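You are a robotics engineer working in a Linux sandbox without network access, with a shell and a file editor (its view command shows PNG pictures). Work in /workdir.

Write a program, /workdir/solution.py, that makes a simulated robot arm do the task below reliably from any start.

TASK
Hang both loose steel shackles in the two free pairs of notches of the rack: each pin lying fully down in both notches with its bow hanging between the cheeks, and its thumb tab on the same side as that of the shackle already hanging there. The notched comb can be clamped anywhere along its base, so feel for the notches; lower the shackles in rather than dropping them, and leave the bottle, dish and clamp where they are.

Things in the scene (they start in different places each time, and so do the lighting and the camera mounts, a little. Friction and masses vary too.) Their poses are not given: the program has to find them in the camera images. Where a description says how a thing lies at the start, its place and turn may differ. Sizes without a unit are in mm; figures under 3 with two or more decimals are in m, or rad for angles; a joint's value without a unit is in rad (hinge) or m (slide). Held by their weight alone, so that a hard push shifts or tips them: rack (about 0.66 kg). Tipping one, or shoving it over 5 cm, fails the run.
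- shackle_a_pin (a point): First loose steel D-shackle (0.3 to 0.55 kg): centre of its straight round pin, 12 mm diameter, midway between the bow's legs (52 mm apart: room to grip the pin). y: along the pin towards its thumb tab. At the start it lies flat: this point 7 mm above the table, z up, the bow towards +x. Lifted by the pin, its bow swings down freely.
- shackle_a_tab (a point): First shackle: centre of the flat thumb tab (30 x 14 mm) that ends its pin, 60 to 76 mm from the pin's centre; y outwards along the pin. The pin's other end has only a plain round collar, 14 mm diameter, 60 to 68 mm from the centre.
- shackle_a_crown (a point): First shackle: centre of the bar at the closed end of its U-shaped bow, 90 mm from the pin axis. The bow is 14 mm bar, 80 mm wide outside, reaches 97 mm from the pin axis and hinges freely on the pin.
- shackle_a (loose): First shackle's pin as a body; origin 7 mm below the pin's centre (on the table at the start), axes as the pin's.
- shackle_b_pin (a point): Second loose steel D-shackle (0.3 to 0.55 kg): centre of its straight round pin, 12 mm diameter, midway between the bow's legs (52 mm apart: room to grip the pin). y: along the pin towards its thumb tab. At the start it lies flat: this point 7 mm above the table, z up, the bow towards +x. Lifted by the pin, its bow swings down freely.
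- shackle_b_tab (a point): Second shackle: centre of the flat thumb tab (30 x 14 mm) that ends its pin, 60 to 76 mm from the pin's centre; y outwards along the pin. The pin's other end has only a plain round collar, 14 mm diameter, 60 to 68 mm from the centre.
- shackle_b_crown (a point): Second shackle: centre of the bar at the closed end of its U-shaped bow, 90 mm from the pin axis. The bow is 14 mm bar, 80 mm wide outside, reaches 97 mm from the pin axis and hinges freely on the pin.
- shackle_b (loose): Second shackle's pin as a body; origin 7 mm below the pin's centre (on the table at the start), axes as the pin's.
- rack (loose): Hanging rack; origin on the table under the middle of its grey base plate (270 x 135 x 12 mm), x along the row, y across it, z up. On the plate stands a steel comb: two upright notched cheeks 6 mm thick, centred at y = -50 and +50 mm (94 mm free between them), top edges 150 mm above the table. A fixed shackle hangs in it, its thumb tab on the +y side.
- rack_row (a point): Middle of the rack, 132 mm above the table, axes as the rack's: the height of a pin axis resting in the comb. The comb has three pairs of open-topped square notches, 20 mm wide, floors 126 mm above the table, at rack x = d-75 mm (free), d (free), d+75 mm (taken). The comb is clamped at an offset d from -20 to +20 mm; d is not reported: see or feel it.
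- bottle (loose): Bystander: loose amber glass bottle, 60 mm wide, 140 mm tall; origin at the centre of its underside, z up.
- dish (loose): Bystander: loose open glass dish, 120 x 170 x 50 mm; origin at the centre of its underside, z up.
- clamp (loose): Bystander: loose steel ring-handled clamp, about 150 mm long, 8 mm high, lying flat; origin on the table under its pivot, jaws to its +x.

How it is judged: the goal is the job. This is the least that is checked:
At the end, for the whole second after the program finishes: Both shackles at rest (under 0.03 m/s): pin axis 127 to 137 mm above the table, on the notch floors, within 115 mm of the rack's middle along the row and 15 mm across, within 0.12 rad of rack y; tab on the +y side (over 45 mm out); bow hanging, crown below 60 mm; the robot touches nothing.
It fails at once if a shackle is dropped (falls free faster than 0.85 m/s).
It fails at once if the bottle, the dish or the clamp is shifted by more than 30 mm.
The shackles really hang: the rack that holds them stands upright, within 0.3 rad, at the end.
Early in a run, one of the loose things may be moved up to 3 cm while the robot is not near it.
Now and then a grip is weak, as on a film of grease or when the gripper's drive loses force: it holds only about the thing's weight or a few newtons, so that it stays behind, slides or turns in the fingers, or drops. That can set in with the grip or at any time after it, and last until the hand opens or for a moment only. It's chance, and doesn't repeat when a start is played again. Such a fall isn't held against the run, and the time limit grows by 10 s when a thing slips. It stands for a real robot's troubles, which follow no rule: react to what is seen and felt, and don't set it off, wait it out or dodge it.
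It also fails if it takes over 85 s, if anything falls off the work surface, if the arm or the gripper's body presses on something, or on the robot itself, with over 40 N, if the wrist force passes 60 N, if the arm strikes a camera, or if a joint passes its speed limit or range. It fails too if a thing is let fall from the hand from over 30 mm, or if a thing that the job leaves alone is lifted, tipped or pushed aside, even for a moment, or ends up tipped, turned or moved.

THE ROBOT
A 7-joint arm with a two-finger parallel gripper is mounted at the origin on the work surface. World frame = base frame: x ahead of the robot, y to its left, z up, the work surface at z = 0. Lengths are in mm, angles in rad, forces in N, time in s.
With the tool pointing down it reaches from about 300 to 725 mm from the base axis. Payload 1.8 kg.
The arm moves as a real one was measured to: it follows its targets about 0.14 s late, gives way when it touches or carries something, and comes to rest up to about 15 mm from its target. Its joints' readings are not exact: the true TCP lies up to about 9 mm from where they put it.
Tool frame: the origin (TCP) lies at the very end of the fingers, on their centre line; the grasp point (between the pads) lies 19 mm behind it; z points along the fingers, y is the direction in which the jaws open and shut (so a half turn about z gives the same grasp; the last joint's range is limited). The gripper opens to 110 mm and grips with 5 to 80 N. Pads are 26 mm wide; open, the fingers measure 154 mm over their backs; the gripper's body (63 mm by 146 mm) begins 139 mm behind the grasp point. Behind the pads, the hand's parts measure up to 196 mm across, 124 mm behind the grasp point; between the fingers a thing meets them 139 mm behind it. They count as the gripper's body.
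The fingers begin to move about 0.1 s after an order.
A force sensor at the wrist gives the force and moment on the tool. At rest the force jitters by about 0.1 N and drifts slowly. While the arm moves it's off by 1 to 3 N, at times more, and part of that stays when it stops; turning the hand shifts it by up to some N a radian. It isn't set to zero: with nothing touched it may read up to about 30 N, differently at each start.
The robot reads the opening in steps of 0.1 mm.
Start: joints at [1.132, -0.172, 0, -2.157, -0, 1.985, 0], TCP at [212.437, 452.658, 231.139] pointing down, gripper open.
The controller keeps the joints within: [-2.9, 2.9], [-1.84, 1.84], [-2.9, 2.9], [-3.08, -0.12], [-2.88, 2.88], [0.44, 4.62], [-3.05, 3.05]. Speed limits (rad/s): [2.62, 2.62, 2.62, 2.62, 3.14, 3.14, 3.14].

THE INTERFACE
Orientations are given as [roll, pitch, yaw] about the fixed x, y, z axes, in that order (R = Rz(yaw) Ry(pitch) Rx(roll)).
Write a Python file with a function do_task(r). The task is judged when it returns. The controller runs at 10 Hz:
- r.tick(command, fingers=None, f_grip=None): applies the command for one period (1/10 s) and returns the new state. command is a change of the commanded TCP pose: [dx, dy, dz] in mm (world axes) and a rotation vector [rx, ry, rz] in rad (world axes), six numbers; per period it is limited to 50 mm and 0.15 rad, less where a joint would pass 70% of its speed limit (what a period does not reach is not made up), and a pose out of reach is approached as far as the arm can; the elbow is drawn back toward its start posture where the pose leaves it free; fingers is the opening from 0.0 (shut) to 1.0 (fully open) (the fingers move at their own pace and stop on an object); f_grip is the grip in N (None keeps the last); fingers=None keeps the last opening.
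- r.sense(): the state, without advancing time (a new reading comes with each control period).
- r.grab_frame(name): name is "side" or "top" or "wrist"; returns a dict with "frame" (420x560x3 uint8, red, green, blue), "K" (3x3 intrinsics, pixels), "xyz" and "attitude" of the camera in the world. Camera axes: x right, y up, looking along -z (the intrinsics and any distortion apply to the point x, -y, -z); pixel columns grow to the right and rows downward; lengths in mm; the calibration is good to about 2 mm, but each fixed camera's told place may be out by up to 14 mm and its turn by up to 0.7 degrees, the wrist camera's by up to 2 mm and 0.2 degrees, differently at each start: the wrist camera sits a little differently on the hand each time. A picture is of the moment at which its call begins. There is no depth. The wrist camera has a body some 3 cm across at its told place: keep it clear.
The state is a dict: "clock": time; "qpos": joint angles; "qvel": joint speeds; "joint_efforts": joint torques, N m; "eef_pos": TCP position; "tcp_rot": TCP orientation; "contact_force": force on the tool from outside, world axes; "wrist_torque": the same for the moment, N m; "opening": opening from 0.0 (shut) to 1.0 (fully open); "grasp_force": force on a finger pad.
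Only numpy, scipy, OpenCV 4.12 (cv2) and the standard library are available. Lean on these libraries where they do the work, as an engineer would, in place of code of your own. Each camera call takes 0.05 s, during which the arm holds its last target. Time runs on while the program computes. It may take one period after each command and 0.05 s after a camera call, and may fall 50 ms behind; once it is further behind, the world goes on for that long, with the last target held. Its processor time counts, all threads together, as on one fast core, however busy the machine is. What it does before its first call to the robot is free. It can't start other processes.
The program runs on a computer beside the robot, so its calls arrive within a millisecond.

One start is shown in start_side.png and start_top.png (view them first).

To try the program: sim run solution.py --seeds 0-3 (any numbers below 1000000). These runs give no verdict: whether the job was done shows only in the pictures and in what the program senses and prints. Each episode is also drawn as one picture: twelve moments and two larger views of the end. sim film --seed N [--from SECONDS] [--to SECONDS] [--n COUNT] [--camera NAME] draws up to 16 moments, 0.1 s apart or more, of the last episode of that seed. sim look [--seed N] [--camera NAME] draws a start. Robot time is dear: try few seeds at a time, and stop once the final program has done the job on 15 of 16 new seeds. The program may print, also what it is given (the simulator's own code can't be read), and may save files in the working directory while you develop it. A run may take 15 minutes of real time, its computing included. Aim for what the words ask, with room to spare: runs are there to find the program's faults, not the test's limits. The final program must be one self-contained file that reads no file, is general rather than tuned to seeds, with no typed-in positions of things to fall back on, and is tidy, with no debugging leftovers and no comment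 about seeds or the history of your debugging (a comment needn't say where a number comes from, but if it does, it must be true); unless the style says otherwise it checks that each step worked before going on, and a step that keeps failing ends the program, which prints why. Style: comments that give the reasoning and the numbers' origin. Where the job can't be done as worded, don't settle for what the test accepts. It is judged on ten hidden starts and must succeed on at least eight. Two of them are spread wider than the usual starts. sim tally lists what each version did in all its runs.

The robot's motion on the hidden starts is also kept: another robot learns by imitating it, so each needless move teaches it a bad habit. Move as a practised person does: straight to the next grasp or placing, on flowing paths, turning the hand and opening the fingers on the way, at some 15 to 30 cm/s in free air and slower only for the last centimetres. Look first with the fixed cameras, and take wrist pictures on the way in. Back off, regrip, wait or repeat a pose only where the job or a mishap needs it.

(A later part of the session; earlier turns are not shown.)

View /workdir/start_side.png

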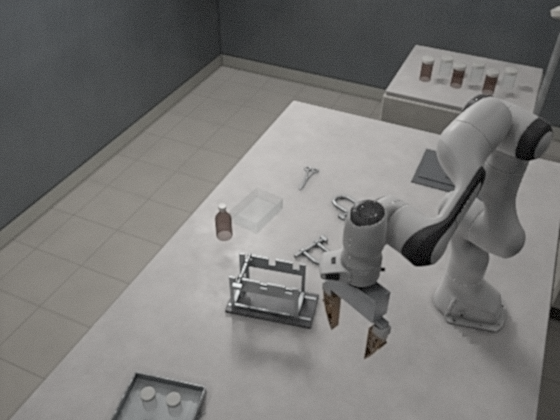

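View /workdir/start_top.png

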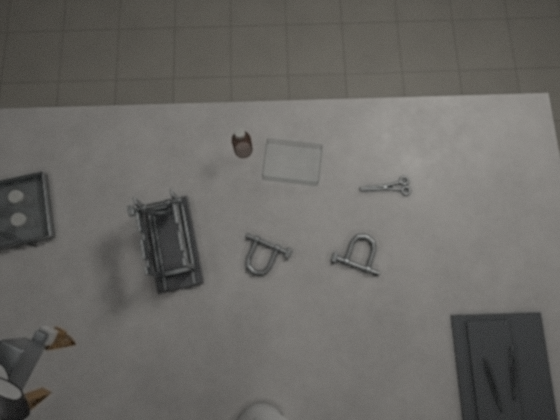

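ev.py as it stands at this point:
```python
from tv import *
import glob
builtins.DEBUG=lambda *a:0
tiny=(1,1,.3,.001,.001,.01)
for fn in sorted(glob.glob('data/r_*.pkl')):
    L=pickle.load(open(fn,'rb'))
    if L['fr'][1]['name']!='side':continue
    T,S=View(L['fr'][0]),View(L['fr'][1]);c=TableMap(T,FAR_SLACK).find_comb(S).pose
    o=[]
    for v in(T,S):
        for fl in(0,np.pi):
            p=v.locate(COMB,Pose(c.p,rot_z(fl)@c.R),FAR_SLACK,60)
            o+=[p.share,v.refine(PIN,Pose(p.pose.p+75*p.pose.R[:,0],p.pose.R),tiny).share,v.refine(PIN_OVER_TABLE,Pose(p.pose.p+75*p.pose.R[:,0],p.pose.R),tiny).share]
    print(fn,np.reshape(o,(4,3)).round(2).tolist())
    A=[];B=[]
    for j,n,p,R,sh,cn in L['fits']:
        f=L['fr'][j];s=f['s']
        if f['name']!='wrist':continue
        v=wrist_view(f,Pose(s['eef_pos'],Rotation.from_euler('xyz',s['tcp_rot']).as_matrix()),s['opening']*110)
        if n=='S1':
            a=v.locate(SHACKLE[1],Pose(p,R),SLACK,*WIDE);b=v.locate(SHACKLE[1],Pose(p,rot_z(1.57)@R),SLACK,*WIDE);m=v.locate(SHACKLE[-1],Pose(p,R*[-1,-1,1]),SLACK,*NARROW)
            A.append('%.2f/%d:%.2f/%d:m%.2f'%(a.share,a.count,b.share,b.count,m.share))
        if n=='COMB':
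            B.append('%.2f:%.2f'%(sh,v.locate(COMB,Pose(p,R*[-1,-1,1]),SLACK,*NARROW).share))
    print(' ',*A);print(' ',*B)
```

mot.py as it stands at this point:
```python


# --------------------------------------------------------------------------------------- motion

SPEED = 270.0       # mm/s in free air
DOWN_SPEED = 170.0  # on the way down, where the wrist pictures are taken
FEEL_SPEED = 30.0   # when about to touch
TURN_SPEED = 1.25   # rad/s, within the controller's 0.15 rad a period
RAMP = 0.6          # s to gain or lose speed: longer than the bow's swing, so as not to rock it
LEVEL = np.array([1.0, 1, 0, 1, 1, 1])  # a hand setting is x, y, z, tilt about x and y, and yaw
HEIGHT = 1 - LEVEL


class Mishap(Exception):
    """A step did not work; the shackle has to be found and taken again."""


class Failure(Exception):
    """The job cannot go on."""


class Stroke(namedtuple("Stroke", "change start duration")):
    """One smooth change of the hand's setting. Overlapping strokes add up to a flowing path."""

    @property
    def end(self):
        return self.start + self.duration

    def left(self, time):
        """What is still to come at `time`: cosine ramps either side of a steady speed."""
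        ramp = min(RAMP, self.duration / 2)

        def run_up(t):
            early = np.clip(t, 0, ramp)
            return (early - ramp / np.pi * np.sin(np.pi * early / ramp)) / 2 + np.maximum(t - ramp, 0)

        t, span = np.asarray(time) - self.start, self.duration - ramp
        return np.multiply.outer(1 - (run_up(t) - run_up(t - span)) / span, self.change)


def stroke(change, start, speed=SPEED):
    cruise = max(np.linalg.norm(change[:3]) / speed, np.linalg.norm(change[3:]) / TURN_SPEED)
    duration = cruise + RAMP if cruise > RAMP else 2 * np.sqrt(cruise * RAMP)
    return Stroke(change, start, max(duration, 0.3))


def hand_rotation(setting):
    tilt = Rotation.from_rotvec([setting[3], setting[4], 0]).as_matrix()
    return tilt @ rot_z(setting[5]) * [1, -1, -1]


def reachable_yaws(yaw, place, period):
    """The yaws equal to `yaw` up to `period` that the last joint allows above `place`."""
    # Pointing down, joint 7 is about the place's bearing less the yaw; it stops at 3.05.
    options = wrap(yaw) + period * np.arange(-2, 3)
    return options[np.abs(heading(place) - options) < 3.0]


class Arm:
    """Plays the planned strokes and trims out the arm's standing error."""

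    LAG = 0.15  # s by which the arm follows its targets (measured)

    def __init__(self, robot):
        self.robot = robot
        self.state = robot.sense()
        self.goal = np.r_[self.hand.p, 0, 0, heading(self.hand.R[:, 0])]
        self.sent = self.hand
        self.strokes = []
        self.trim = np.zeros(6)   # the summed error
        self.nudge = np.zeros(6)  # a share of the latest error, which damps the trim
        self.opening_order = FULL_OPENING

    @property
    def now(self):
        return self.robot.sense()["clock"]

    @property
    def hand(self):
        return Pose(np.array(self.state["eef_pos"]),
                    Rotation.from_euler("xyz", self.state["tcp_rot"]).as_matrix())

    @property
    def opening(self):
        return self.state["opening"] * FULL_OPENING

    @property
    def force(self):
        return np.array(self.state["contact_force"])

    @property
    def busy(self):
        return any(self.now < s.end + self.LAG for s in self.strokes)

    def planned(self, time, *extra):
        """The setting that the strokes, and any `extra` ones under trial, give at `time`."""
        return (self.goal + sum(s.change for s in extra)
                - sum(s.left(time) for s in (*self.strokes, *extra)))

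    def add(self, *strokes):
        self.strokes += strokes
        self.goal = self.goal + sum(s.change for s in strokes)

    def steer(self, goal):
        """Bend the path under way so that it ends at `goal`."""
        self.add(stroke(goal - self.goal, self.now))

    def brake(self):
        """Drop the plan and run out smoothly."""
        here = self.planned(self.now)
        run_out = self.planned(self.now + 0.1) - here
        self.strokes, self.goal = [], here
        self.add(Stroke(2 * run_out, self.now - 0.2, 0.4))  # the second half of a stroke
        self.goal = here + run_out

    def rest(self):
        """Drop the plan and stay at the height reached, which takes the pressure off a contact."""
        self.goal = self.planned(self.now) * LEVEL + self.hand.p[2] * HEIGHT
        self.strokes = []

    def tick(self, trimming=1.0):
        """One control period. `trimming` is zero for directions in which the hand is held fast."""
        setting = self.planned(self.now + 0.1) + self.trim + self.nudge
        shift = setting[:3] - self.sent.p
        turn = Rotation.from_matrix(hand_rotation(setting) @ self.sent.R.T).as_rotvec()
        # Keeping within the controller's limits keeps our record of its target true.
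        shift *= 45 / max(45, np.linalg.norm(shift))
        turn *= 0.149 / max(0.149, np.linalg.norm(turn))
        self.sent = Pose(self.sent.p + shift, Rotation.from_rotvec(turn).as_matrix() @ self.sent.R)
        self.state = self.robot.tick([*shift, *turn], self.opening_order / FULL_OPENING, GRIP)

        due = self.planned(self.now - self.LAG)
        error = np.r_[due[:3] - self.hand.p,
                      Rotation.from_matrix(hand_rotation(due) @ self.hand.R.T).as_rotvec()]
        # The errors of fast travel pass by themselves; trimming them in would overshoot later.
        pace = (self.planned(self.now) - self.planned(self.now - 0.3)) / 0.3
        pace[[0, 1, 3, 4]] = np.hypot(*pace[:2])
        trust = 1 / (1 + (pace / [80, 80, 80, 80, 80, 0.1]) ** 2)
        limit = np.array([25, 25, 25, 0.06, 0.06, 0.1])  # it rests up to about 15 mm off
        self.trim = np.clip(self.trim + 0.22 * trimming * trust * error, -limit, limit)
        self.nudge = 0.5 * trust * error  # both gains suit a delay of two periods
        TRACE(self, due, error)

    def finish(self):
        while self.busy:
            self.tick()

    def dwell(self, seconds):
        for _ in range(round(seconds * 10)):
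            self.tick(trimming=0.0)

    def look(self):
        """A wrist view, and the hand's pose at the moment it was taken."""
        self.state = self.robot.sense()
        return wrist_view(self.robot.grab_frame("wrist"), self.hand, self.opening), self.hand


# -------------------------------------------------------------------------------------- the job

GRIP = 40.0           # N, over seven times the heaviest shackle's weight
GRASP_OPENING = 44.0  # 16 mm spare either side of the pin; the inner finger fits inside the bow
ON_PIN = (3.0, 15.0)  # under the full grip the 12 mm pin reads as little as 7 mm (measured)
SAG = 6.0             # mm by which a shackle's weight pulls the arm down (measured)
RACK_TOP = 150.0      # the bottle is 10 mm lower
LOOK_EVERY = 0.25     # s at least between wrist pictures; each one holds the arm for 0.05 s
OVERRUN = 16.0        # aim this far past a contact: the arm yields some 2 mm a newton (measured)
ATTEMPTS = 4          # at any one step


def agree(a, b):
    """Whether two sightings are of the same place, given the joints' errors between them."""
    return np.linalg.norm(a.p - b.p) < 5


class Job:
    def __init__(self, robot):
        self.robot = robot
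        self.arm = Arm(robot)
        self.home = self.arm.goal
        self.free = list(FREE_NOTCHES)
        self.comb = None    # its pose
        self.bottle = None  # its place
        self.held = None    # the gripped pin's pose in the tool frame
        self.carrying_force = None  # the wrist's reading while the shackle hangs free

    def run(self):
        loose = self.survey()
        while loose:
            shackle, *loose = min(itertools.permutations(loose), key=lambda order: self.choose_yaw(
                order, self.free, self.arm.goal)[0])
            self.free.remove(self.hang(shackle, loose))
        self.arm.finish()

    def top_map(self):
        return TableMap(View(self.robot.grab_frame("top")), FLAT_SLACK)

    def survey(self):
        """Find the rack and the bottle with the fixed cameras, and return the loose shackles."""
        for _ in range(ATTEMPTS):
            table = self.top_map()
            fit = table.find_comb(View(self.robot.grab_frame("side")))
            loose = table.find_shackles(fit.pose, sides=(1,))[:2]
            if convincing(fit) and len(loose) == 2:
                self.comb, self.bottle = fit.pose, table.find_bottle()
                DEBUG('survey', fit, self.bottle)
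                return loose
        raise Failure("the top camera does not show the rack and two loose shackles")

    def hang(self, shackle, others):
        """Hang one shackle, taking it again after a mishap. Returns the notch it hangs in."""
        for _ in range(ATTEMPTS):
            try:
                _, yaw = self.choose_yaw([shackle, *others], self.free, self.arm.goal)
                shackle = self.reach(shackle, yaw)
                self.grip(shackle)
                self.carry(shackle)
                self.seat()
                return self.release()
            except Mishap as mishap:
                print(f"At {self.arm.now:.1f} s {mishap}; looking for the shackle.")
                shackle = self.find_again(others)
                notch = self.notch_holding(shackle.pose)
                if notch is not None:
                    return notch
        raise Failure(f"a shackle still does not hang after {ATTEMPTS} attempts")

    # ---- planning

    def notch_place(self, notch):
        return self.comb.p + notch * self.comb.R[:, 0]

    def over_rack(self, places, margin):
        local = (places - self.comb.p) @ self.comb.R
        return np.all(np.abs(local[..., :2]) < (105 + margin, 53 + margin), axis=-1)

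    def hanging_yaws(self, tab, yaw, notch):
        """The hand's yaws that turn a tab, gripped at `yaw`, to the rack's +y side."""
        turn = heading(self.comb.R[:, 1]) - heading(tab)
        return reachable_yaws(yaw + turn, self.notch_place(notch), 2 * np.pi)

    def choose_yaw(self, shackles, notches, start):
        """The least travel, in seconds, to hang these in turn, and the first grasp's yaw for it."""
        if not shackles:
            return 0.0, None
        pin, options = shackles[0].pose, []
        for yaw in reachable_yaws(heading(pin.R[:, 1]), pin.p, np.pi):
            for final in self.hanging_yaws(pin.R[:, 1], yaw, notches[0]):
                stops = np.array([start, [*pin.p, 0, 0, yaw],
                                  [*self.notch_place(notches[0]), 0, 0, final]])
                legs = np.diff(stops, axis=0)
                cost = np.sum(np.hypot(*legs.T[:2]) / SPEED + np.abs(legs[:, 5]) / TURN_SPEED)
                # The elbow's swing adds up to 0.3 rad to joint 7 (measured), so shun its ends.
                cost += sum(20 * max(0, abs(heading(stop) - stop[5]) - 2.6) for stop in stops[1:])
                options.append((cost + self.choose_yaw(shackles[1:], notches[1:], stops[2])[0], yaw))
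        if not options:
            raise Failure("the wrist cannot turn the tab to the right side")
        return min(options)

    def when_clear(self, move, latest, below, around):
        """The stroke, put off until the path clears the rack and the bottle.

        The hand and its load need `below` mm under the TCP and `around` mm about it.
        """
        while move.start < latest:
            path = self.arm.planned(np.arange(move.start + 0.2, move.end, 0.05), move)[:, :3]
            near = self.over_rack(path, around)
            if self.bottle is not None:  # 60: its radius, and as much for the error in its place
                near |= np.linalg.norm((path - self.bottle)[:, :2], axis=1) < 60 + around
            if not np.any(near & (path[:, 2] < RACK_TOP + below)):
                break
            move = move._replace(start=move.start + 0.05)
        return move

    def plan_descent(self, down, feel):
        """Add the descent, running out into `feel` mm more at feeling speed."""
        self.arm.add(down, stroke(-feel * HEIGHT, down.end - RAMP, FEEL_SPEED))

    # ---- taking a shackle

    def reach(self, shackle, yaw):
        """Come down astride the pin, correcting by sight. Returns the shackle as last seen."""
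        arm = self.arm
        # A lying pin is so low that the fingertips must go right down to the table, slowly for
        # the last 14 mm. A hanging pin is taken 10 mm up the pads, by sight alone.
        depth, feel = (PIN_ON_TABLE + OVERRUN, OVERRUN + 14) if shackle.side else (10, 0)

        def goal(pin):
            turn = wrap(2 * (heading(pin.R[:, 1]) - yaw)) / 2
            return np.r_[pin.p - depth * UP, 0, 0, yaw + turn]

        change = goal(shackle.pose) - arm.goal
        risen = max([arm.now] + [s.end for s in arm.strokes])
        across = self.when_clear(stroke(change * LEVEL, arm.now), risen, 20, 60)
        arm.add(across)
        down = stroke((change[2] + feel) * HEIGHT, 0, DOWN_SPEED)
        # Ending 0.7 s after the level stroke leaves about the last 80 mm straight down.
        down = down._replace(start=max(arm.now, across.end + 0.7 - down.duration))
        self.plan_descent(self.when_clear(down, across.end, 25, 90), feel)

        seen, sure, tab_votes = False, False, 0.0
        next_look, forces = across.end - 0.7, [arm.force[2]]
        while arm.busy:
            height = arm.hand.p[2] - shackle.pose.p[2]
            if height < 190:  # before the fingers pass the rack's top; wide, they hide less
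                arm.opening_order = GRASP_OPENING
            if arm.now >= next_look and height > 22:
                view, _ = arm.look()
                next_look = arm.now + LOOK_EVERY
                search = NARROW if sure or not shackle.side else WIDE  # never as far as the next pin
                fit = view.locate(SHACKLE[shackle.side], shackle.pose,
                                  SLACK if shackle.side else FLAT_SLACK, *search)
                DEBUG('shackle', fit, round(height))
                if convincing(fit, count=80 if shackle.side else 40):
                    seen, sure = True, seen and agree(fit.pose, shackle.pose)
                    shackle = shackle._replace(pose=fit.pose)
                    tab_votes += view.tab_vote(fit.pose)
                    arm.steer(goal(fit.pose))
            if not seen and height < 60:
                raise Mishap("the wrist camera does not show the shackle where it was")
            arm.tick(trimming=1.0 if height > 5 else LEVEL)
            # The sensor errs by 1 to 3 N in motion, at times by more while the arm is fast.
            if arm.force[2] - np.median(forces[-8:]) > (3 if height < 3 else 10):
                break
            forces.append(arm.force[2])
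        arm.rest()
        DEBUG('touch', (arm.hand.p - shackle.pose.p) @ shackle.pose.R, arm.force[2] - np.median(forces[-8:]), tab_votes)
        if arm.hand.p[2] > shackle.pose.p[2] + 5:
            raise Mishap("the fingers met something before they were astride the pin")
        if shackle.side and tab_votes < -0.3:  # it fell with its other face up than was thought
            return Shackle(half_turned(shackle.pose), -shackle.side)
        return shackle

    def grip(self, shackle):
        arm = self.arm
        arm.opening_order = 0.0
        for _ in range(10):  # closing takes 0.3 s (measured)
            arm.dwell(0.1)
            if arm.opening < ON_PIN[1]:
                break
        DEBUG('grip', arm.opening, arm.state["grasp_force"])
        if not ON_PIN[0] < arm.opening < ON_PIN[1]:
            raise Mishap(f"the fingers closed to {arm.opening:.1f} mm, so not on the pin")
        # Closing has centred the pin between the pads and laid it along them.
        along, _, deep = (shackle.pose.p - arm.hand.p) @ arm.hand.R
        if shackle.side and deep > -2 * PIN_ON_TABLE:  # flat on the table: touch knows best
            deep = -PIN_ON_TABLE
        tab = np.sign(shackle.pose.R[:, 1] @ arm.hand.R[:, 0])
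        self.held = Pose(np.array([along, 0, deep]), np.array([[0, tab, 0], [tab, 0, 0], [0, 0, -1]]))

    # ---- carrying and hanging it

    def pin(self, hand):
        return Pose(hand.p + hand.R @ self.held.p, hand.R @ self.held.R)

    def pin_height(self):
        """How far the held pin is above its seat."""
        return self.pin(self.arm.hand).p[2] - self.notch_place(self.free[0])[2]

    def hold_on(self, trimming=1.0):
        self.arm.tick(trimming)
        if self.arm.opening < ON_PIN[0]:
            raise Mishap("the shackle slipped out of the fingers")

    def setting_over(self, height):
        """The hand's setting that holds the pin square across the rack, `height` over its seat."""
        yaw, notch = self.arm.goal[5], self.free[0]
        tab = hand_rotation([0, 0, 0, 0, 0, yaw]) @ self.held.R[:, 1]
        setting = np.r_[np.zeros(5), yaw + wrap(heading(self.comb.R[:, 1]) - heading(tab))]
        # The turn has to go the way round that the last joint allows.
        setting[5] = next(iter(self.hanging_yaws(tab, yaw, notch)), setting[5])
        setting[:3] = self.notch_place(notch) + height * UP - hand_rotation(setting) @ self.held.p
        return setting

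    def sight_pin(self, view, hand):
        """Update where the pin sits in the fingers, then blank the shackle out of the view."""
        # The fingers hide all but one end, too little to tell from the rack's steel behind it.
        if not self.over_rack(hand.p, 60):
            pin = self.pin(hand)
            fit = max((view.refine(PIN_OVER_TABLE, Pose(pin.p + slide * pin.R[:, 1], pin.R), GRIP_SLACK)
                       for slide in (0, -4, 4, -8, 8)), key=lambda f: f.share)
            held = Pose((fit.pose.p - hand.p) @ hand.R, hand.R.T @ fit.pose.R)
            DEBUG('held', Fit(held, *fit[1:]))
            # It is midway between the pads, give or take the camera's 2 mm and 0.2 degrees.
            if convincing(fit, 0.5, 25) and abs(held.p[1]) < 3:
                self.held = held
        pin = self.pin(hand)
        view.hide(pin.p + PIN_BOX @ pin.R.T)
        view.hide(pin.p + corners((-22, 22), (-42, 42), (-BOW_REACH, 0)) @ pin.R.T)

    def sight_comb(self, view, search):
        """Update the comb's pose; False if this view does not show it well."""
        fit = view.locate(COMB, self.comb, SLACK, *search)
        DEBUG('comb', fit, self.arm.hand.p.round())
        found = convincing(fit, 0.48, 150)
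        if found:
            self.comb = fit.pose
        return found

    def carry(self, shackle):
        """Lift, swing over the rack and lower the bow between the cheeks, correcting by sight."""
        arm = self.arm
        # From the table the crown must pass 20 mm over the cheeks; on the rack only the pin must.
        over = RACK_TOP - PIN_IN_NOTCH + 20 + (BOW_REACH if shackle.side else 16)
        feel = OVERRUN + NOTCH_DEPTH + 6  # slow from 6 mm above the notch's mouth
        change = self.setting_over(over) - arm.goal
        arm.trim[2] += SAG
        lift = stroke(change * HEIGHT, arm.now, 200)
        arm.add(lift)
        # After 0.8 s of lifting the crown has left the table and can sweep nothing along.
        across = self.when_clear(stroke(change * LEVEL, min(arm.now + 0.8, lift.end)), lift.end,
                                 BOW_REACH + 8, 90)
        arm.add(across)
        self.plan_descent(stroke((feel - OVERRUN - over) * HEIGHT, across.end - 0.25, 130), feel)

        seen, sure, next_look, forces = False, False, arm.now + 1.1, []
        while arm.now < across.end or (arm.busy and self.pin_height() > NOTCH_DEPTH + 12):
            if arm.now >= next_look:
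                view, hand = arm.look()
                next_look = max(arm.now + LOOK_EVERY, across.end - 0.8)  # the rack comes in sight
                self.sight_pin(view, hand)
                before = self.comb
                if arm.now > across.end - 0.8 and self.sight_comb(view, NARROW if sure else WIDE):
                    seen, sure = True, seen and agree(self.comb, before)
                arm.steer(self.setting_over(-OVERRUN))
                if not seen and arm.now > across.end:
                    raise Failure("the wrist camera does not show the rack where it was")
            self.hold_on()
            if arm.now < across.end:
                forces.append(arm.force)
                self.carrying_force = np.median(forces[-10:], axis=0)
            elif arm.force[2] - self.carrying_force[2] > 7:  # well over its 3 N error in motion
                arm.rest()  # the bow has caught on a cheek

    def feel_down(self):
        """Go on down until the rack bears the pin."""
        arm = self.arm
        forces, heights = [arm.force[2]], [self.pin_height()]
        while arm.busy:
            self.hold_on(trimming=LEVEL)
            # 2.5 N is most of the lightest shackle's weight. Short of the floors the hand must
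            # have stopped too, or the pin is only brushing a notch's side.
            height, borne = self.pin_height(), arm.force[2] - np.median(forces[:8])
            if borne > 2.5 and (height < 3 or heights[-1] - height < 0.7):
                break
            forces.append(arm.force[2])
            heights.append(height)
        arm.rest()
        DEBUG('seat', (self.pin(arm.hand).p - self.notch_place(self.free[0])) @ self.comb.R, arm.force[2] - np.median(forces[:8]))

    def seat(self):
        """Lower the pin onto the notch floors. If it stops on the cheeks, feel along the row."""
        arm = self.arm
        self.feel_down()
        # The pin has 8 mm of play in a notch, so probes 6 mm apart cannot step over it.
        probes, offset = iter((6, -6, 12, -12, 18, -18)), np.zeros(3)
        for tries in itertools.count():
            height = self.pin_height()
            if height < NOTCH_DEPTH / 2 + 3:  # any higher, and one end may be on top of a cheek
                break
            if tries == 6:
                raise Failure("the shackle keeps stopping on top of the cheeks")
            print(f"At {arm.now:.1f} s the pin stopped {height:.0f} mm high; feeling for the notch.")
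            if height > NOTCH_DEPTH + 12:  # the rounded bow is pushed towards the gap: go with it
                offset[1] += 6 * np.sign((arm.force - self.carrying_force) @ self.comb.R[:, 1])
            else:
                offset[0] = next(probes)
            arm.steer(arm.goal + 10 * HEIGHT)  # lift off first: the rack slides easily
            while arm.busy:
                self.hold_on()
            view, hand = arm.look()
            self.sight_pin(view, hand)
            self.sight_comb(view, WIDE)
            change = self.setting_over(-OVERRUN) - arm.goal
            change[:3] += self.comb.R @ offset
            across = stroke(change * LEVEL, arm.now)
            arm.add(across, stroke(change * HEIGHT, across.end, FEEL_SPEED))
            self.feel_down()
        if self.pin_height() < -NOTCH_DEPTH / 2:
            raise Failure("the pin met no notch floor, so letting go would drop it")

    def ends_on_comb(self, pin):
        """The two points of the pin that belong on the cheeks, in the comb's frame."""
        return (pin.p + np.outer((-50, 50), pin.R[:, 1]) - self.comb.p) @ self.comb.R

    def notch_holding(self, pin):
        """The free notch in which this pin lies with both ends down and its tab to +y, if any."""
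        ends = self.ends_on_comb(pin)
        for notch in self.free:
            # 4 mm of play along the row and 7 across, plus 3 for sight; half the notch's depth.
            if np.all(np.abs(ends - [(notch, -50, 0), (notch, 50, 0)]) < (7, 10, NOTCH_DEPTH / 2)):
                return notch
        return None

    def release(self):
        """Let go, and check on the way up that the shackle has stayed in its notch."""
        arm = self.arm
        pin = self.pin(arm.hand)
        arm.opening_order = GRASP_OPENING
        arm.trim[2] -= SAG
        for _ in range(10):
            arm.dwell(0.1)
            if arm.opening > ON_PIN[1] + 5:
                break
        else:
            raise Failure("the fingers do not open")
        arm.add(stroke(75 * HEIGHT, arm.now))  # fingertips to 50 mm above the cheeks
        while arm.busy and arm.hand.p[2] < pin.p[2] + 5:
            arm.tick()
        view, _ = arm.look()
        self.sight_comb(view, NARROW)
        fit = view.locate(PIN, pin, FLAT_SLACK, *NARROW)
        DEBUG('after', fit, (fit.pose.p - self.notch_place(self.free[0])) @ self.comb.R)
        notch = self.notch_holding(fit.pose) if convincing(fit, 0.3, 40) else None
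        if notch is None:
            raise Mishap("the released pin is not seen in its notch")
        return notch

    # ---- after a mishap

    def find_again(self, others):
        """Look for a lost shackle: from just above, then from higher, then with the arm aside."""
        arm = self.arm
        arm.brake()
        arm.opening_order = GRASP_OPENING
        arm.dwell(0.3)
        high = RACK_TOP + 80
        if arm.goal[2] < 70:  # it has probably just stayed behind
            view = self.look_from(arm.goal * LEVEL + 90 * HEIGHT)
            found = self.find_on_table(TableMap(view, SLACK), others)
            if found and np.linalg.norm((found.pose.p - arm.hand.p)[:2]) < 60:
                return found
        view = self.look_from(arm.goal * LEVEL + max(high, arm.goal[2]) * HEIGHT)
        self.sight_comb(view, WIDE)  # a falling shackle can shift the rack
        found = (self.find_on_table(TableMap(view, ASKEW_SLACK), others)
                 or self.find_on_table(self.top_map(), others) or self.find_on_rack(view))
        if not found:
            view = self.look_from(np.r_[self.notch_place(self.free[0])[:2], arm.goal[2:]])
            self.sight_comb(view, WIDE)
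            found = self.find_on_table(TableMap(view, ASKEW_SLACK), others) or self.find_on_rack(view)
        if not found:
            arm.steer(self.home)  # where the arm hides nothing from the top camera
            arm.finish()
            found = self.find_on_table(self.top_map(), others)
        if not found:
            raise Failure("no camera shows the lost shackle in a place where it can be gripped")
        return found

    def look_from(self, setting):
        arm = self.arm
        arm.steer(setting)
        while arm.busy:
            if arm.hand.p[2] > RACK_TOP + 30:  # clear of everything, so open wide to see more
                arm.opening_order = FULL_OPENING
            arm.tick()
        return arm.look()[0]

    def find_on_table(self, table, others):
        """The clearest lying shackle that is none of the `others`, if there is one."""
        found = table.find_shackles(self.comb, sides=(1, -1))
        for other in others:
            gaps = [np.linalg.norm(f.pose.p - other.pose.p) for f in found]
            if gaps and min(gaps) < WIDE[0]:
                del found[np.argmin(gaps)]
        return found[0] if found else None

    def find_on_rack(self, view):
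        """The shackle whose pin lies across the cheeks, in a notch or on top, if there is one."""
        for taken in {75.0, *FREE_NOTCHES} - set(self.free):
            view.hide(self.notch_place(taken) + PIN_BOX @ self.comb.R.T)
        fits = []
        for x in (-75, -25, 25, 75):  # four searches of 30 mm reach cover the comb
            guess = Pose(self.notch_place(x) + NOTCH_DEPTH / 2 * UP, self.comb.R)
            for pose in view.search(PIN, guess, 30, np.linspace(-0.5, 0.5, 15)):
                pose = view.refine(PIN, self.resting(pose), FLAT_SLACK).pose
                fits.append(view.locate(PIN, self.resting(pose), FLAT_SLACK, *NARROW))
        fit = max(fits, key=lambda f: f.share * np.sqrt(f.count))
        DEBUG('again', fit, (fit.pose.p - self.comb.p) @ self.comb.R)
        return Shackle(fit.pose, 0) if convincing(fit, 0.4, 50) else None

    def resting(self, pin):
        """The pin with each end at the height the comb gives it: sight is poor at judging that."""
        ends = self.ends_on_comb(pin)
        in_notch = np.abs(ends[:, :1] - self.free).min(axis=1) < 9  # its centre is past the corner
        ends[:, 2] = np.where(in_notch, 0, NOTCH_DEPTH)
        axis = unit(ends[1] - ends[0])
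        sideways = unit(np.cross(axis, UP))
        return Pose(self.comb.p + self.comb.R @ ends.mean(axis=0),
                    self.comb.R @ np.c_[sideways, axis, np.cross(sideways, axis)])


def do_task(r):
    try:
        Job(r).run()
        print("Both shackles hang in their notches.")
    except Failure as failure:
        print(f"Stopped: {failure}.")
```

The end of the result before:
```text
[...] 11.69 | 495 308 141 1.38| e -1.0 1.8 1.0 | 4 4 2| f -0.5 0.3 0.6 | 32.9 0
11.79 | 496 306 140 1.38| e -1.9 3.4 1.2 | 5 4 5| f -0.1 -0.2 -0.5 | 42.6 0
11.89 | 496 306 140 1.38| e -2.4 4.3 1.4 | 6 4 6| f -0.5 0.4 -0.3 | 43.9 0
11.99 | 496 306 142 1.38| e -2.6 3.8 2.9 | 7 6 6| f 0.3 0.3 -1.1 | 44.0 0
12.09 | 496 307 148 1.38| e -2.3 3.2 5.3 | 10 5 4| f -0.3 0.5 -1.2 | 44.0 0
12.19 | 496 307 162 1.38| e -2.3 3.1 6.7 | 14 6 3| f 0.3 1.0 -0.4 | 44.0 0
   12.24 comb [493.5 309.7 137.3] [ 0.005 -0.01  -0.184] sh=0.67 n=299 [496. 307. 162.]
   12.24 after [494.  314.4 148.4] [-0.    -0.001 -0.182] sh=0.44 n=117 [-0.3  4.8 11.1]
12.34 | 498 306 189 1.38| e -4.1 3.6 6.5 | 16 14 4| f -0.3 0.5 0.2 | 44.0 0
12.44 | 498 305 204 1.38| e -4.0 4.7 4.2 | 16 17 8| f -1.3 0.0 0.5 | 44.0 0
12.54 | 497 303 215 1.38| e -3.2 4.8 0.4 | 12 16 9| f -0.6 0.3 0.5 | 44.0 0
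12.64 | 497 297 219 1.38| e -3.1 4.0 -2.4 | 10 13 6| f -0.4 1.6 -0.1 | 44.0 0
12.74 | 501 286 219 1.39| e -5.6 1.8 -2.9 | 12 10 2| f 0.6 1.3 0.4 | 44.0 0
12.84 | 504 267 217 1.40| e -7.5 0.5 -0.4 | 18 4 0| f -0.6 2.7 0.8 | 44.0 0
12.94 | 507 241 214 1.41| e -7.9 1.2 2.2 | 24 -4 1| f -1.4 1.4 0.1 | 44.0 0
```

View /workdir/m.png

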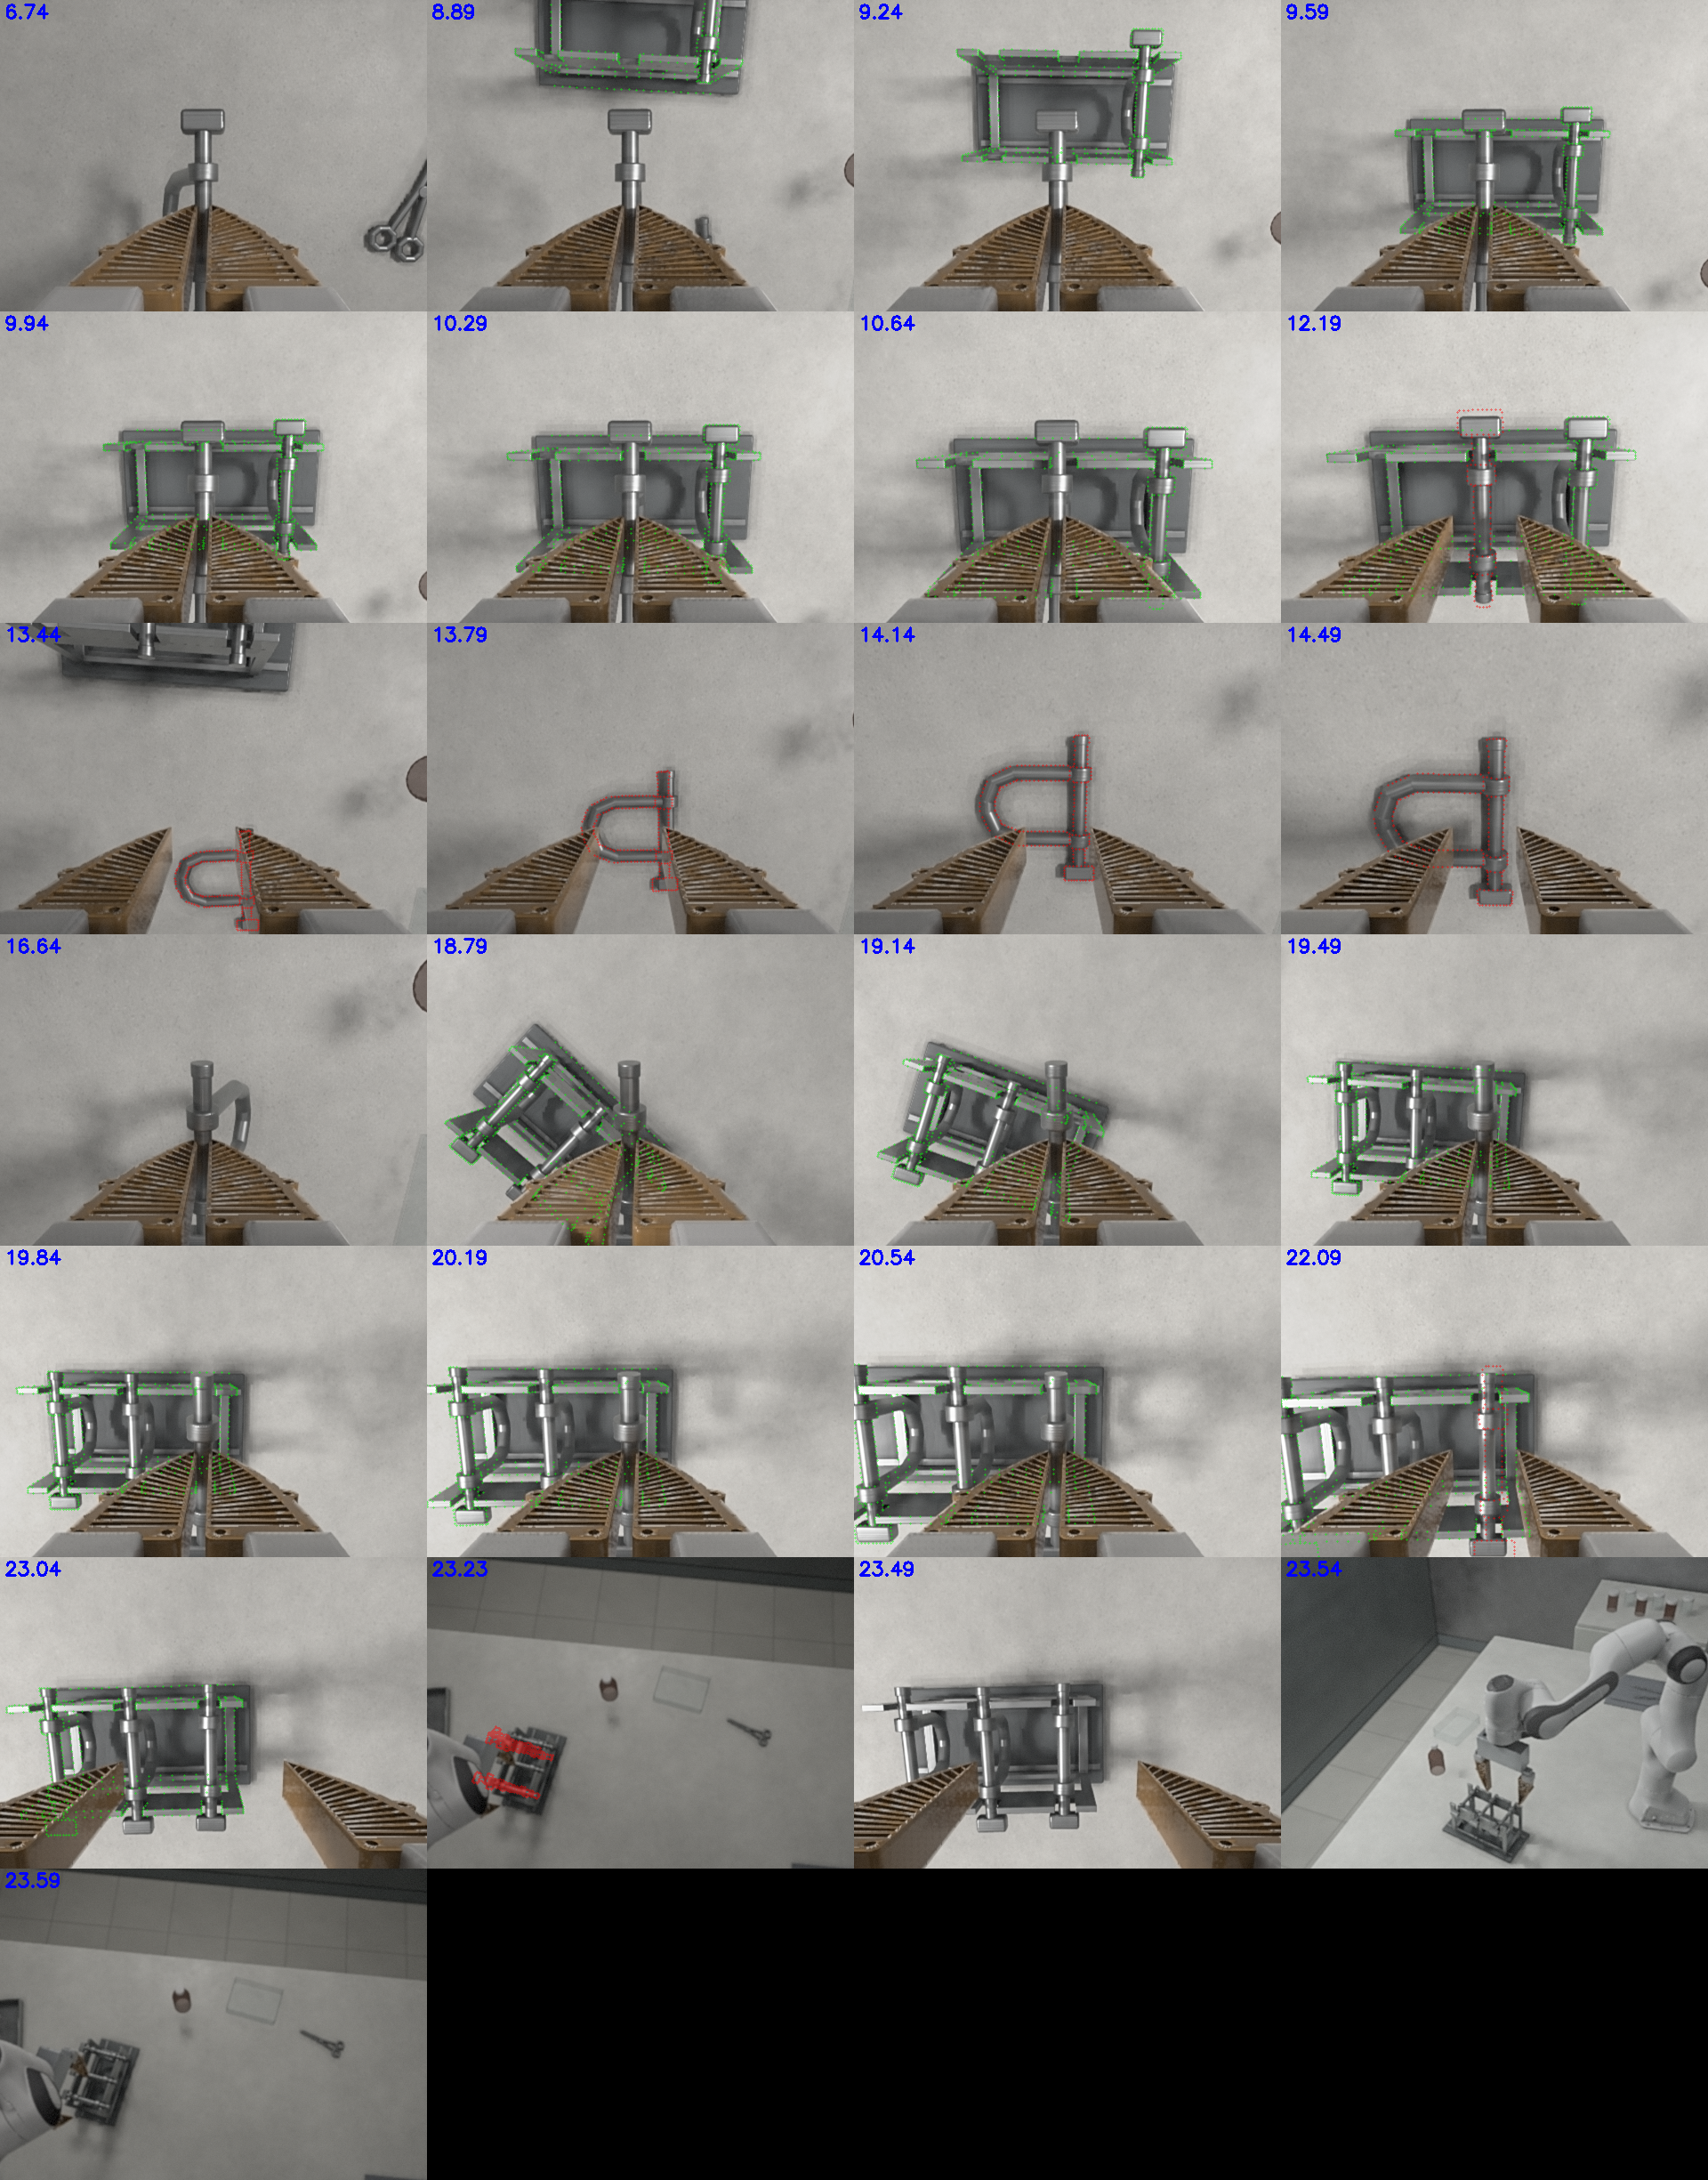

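```bash
cd /workdir; python3 - <<'E'
def rep(a,b):
    global s
    assert a in s,a
    s=s.replace(a,b)
s=open('mot.py').read()
rep("view.locate(PIN, pin, FLAT_SLACK, *NARROW)","view.locate(PIN, self.resting(pin), FLAT_SLACK, *NARROW)")
rep("seen, sure, next_look, forces = False, False, arm.now + 1.1, []","seen, sure = not shackle.side, False  # a shackle found on the rack was seen with it\n        next_look, forces = arm.now + 1.1, []  # the first look is for the pin, once off the table")
rep("12, -12, 18, -18))","12, -12))")
rep('''            if height < NOTCH_DEPTH / 2 + 3:  # any higher, and one end may be on top of a cheek
                break
            if tries == 6:
                raise Failure("the shackle keeps stopping on top of the cheeks")
''','''            bow_caught = height > NOTCH_DEPTH + 12
            if tries == ATTEMPTS and bow_caught:
                raise Failure("the bow keeps catching on a cheek")
            # Up to 16 mm high, a pin that has turned in the fingers has one end on a floor and
            # settles when let go. One that stays on top of the cheeks is set down to be regripped.
            if height < 16 or tries == ATTEMPTS:
                break
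''')
rep("if height > NOTCH_DEPTH + 12:  # the","if bow_caught:  # the")
rep('''            found = self.find_on_table(self.top_map(), others)
''','''            table = self.top_map()
            # If it fell on the other shackle, the two may show as one: take that one.
            found = self.find_on_table(table, others) or self.find_on_table(table, [])
''')
open('mot.py','w').write(s)
E
cat vis.py mot.py > lib.py; cat > ev.py <<'E'
import builtins,pickle,glob
G=[];builtins.DEBUG=lambda *a:G.append(a)
from lib import *
np.set_printoptions(precision=1,suppress=True)
for fn in sorted(glob.glob('old/r_*.pkl')):
    L=pickle.load(open(fn,'rb'))
    js=[(j,p,R) for j,n,p,R,sh,cn in L['fits'] if n=='COMB' and L['fr'][j]['name']=='wrist' and L['fr'][j]['s']['opening']>.3]
    for j,p,R in js[:-1]:
        f=L['fr'][j];s=f['s'];o=[]
        for free in([0.,-75.],[-75.]):
            v=wrist_view(f,Pose(s['eef_pos'],Rotation.from_euler('xyz',s['tcp_rot']).as_matrix()),s['opening']*110)
            J=Job.__new__(Job);J.comb=Pose(p,R);J.free=free;J.find_on_rack(v);a=G[-1];o+=['%.2f/%d tab %.2f'%(a[1].share,a[1].count,v.refine(TAB,a[1].pose,PART_SLACK).share),a[2]]
        print(fn,round(s['clock'],1),*o)
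E
python3 ev.py
(cat vis.py mot.py wrap.py sab.py sab2.py; cat <<'E'
VERBOSE=0
TILT={}
class _O:
    def get(s,k,d): return [(-30,0,0)]*2 if k=='328784' and _S['n']==0 else d
OFF=_O()
PLAN={'328784':[lambda p,c:p[2]<215 and c[2]<-3,lambda p,c:p[1]<-200 and p[2]>130],
'332518':[lambda p,c:p[2]>240 and p[1]>150]}
E
) > dev.py; sim run dev.py --seeds 1,6
```

```text
old/r_315369.pkl 9.6 0.38/119 tab 0.25 [-72.  -24.5  -0.1] 0.38/119 tab 0.25 [-72.  -24.5  -0.1]
old/r_315369.pkl 19.7 0.55/117 tab 0.64 [ 0.3  0.5 -0.3] 0.48/61 tab 0.54 [-54.5  -7.7  24. ]
old/r_328784.pkl 6.9 0.71/28 tab 0.00 [-42.5  17.5  24. ] 0.71/28 tab 0.00 [-42.5  17.5  24. ]
old/r_328784.pkl 16.8 0.48/118 tab 0.68 [ 4.5  5.2 -0.1] 0.33/106 tab 0.72 [ 45.  -32.8  23.9]
old/r_328784.pkl 20.6 0.53/118 tab 0.61 [ 3.4  4.2 -0.1] 0.78/23 tab 0.00 [-2.9 -6.7 24.3]
old/r_332518.pkl 11.1 0.59/117 tab 0.61 [ 4.2 -0.1 -0. ] 0.50/64 tab 0.00 [-60.1 -25.2  12. ]
old/r_336466.pkl 8.2 0.47/118 tab 0.43 [ 6.1  2.7 -0.1] 0.40/102 tab 0.50 [-72.6  -4.7   0. ]
old/r_337350.pkl 11.3 0.59/117 tab 0.71 [-2.5 -1.7  0.1] 0.43/63 tab 0.39 [-54.2  -5.8  24.1]
old/r_350848.pkl 12.0 0.62/117 tab 0.61 [ 0.3 -0.8 -0.5] 0.38/68 tab 0.00 [-60.  -19.4  24. ]
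old/r_356475.pkl 11.9 0.57/117 tab 0.68 [ 1.5 -1.3  0.1] 0.46/61 tab 0.64 [-43.1  -7.4  24. ]
old/r_365324.pkl 12.4 0.57/117 tab 0.71 [ 1.5 -0.7 -0.4] 0.44/72 tab 0.00 [-67.4 -25.7  12.1]
seed 1: ran (34.06 s, 0.46 s of it while the program computed)
  peaks (forces smoothed over 0.04 s; joint_speed as a share of its limit): {'wrist_N': 13.32, 'joint_speed': 0.54}
  printed:
    injected drop 7.1 [570.126 159.774 259.635]
    At 7.5 s the shackle slipped out of the fingers; looking for the shackle.
    Both shackles hang in their notches.
    tag 332518
    0.35 survey [614.1 303.9 131.9] [ 0.    -0.     0.312] sh=0.49 n=508 [784.  96.   0.]
    4.15 touch [ 2.4  1.7 -2.1] 16.06 1.32
    4.45 grip 8.43 41.06
    12.41 touch [-0.5 -0.5 -4.3] 4.02 1.11
    12.71 grip 8.43 40.30
    19.61 seat [ 0.3 -0.3 -3.2] 5.15
    20.36 after [624.9 298.1 137.9] [ 0.001 -0.013  0.223] sh=0.43 n=117 [ 0.3 -0.  -0.2]
    24.86 touch [ 3.7  1.5 -9.4] 7.56 1.71
    25.16 grip 6.24 40.15
    31.36 seat [ 0.8 -2.5 -1.5] 2.64
    32.11 after [554.1 278.1 137.2] [ 0.    -0.011  0.247] sh=0.62 n=117 [ 1.5 -2.2 -0.4]
seed 6: ran (36.03 s, 1.13 s of it while the program computed)
  peaks (forces smoothed over 0.04 s; joint_speed as a share of its limit): {'wrist_N': 11.86, 'joint_speed': 0.49}
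  printed:
    injected drop 9.78 [552.017 222.892 200.801]
    At 10.3 s the shackle slipped out of the fingers; looking for the shackle.
    injected drop 23.29 [ 405.702 -397.375  140.515]
    At 23.8 s the shackle slipped out of the fingers; looking for the shackle.
    Both shackles hang in their notches.
    tag 328784
    0.38 survey [571.7 216.1 132. ] [-0.001 -0.    -0.085] sh=0.57 n=498 [752.  44.   0.]
    4.28 touch [-1.3 -2.7 -7.1] 7.39 1.61
    4.58 grip 8.43 41.39
    12.44 again [556.3 225.3 161.7] [ 0.006 -0.012 -0.031] sh=0.47 n=117 [-24.3   0.5  24.1]
    14.14 touch [ -1.   -1.4 -10.4] 0.10 1.14
    14.44 grip 8.43 39.98
    16.89 seat [-0.   0.2 -1.3] 8.60
    17.64 after [581.4 222.9 138.3] [ 0.009 -0.014 -0.09 ] sh=0.52 n=117 [ 1.1  0.5 -0.2]
    21.84 touch [ 2.4  0.4 -8.4] 9.98 1.14
    22.14 grip 8.55 41.62
    27.08 touch [1.6 0.2 1.7] 5.74 0.18
    27.38 grip 8.43 40.45
    33.33 seat [ 0.1  0.1 -4.6] 3.29
    34.08 after [504.7 228.1 138.2] [ 0.004 -0.01  -0.074] sh=0.58 n=117 [ 0.  -1.  -0.1]
seed 1 drawn, picture: /workdir/pics/film_19_1.png
seed 6 drawn, picture: /workdir/pics/film_19_6.png
2 run
```

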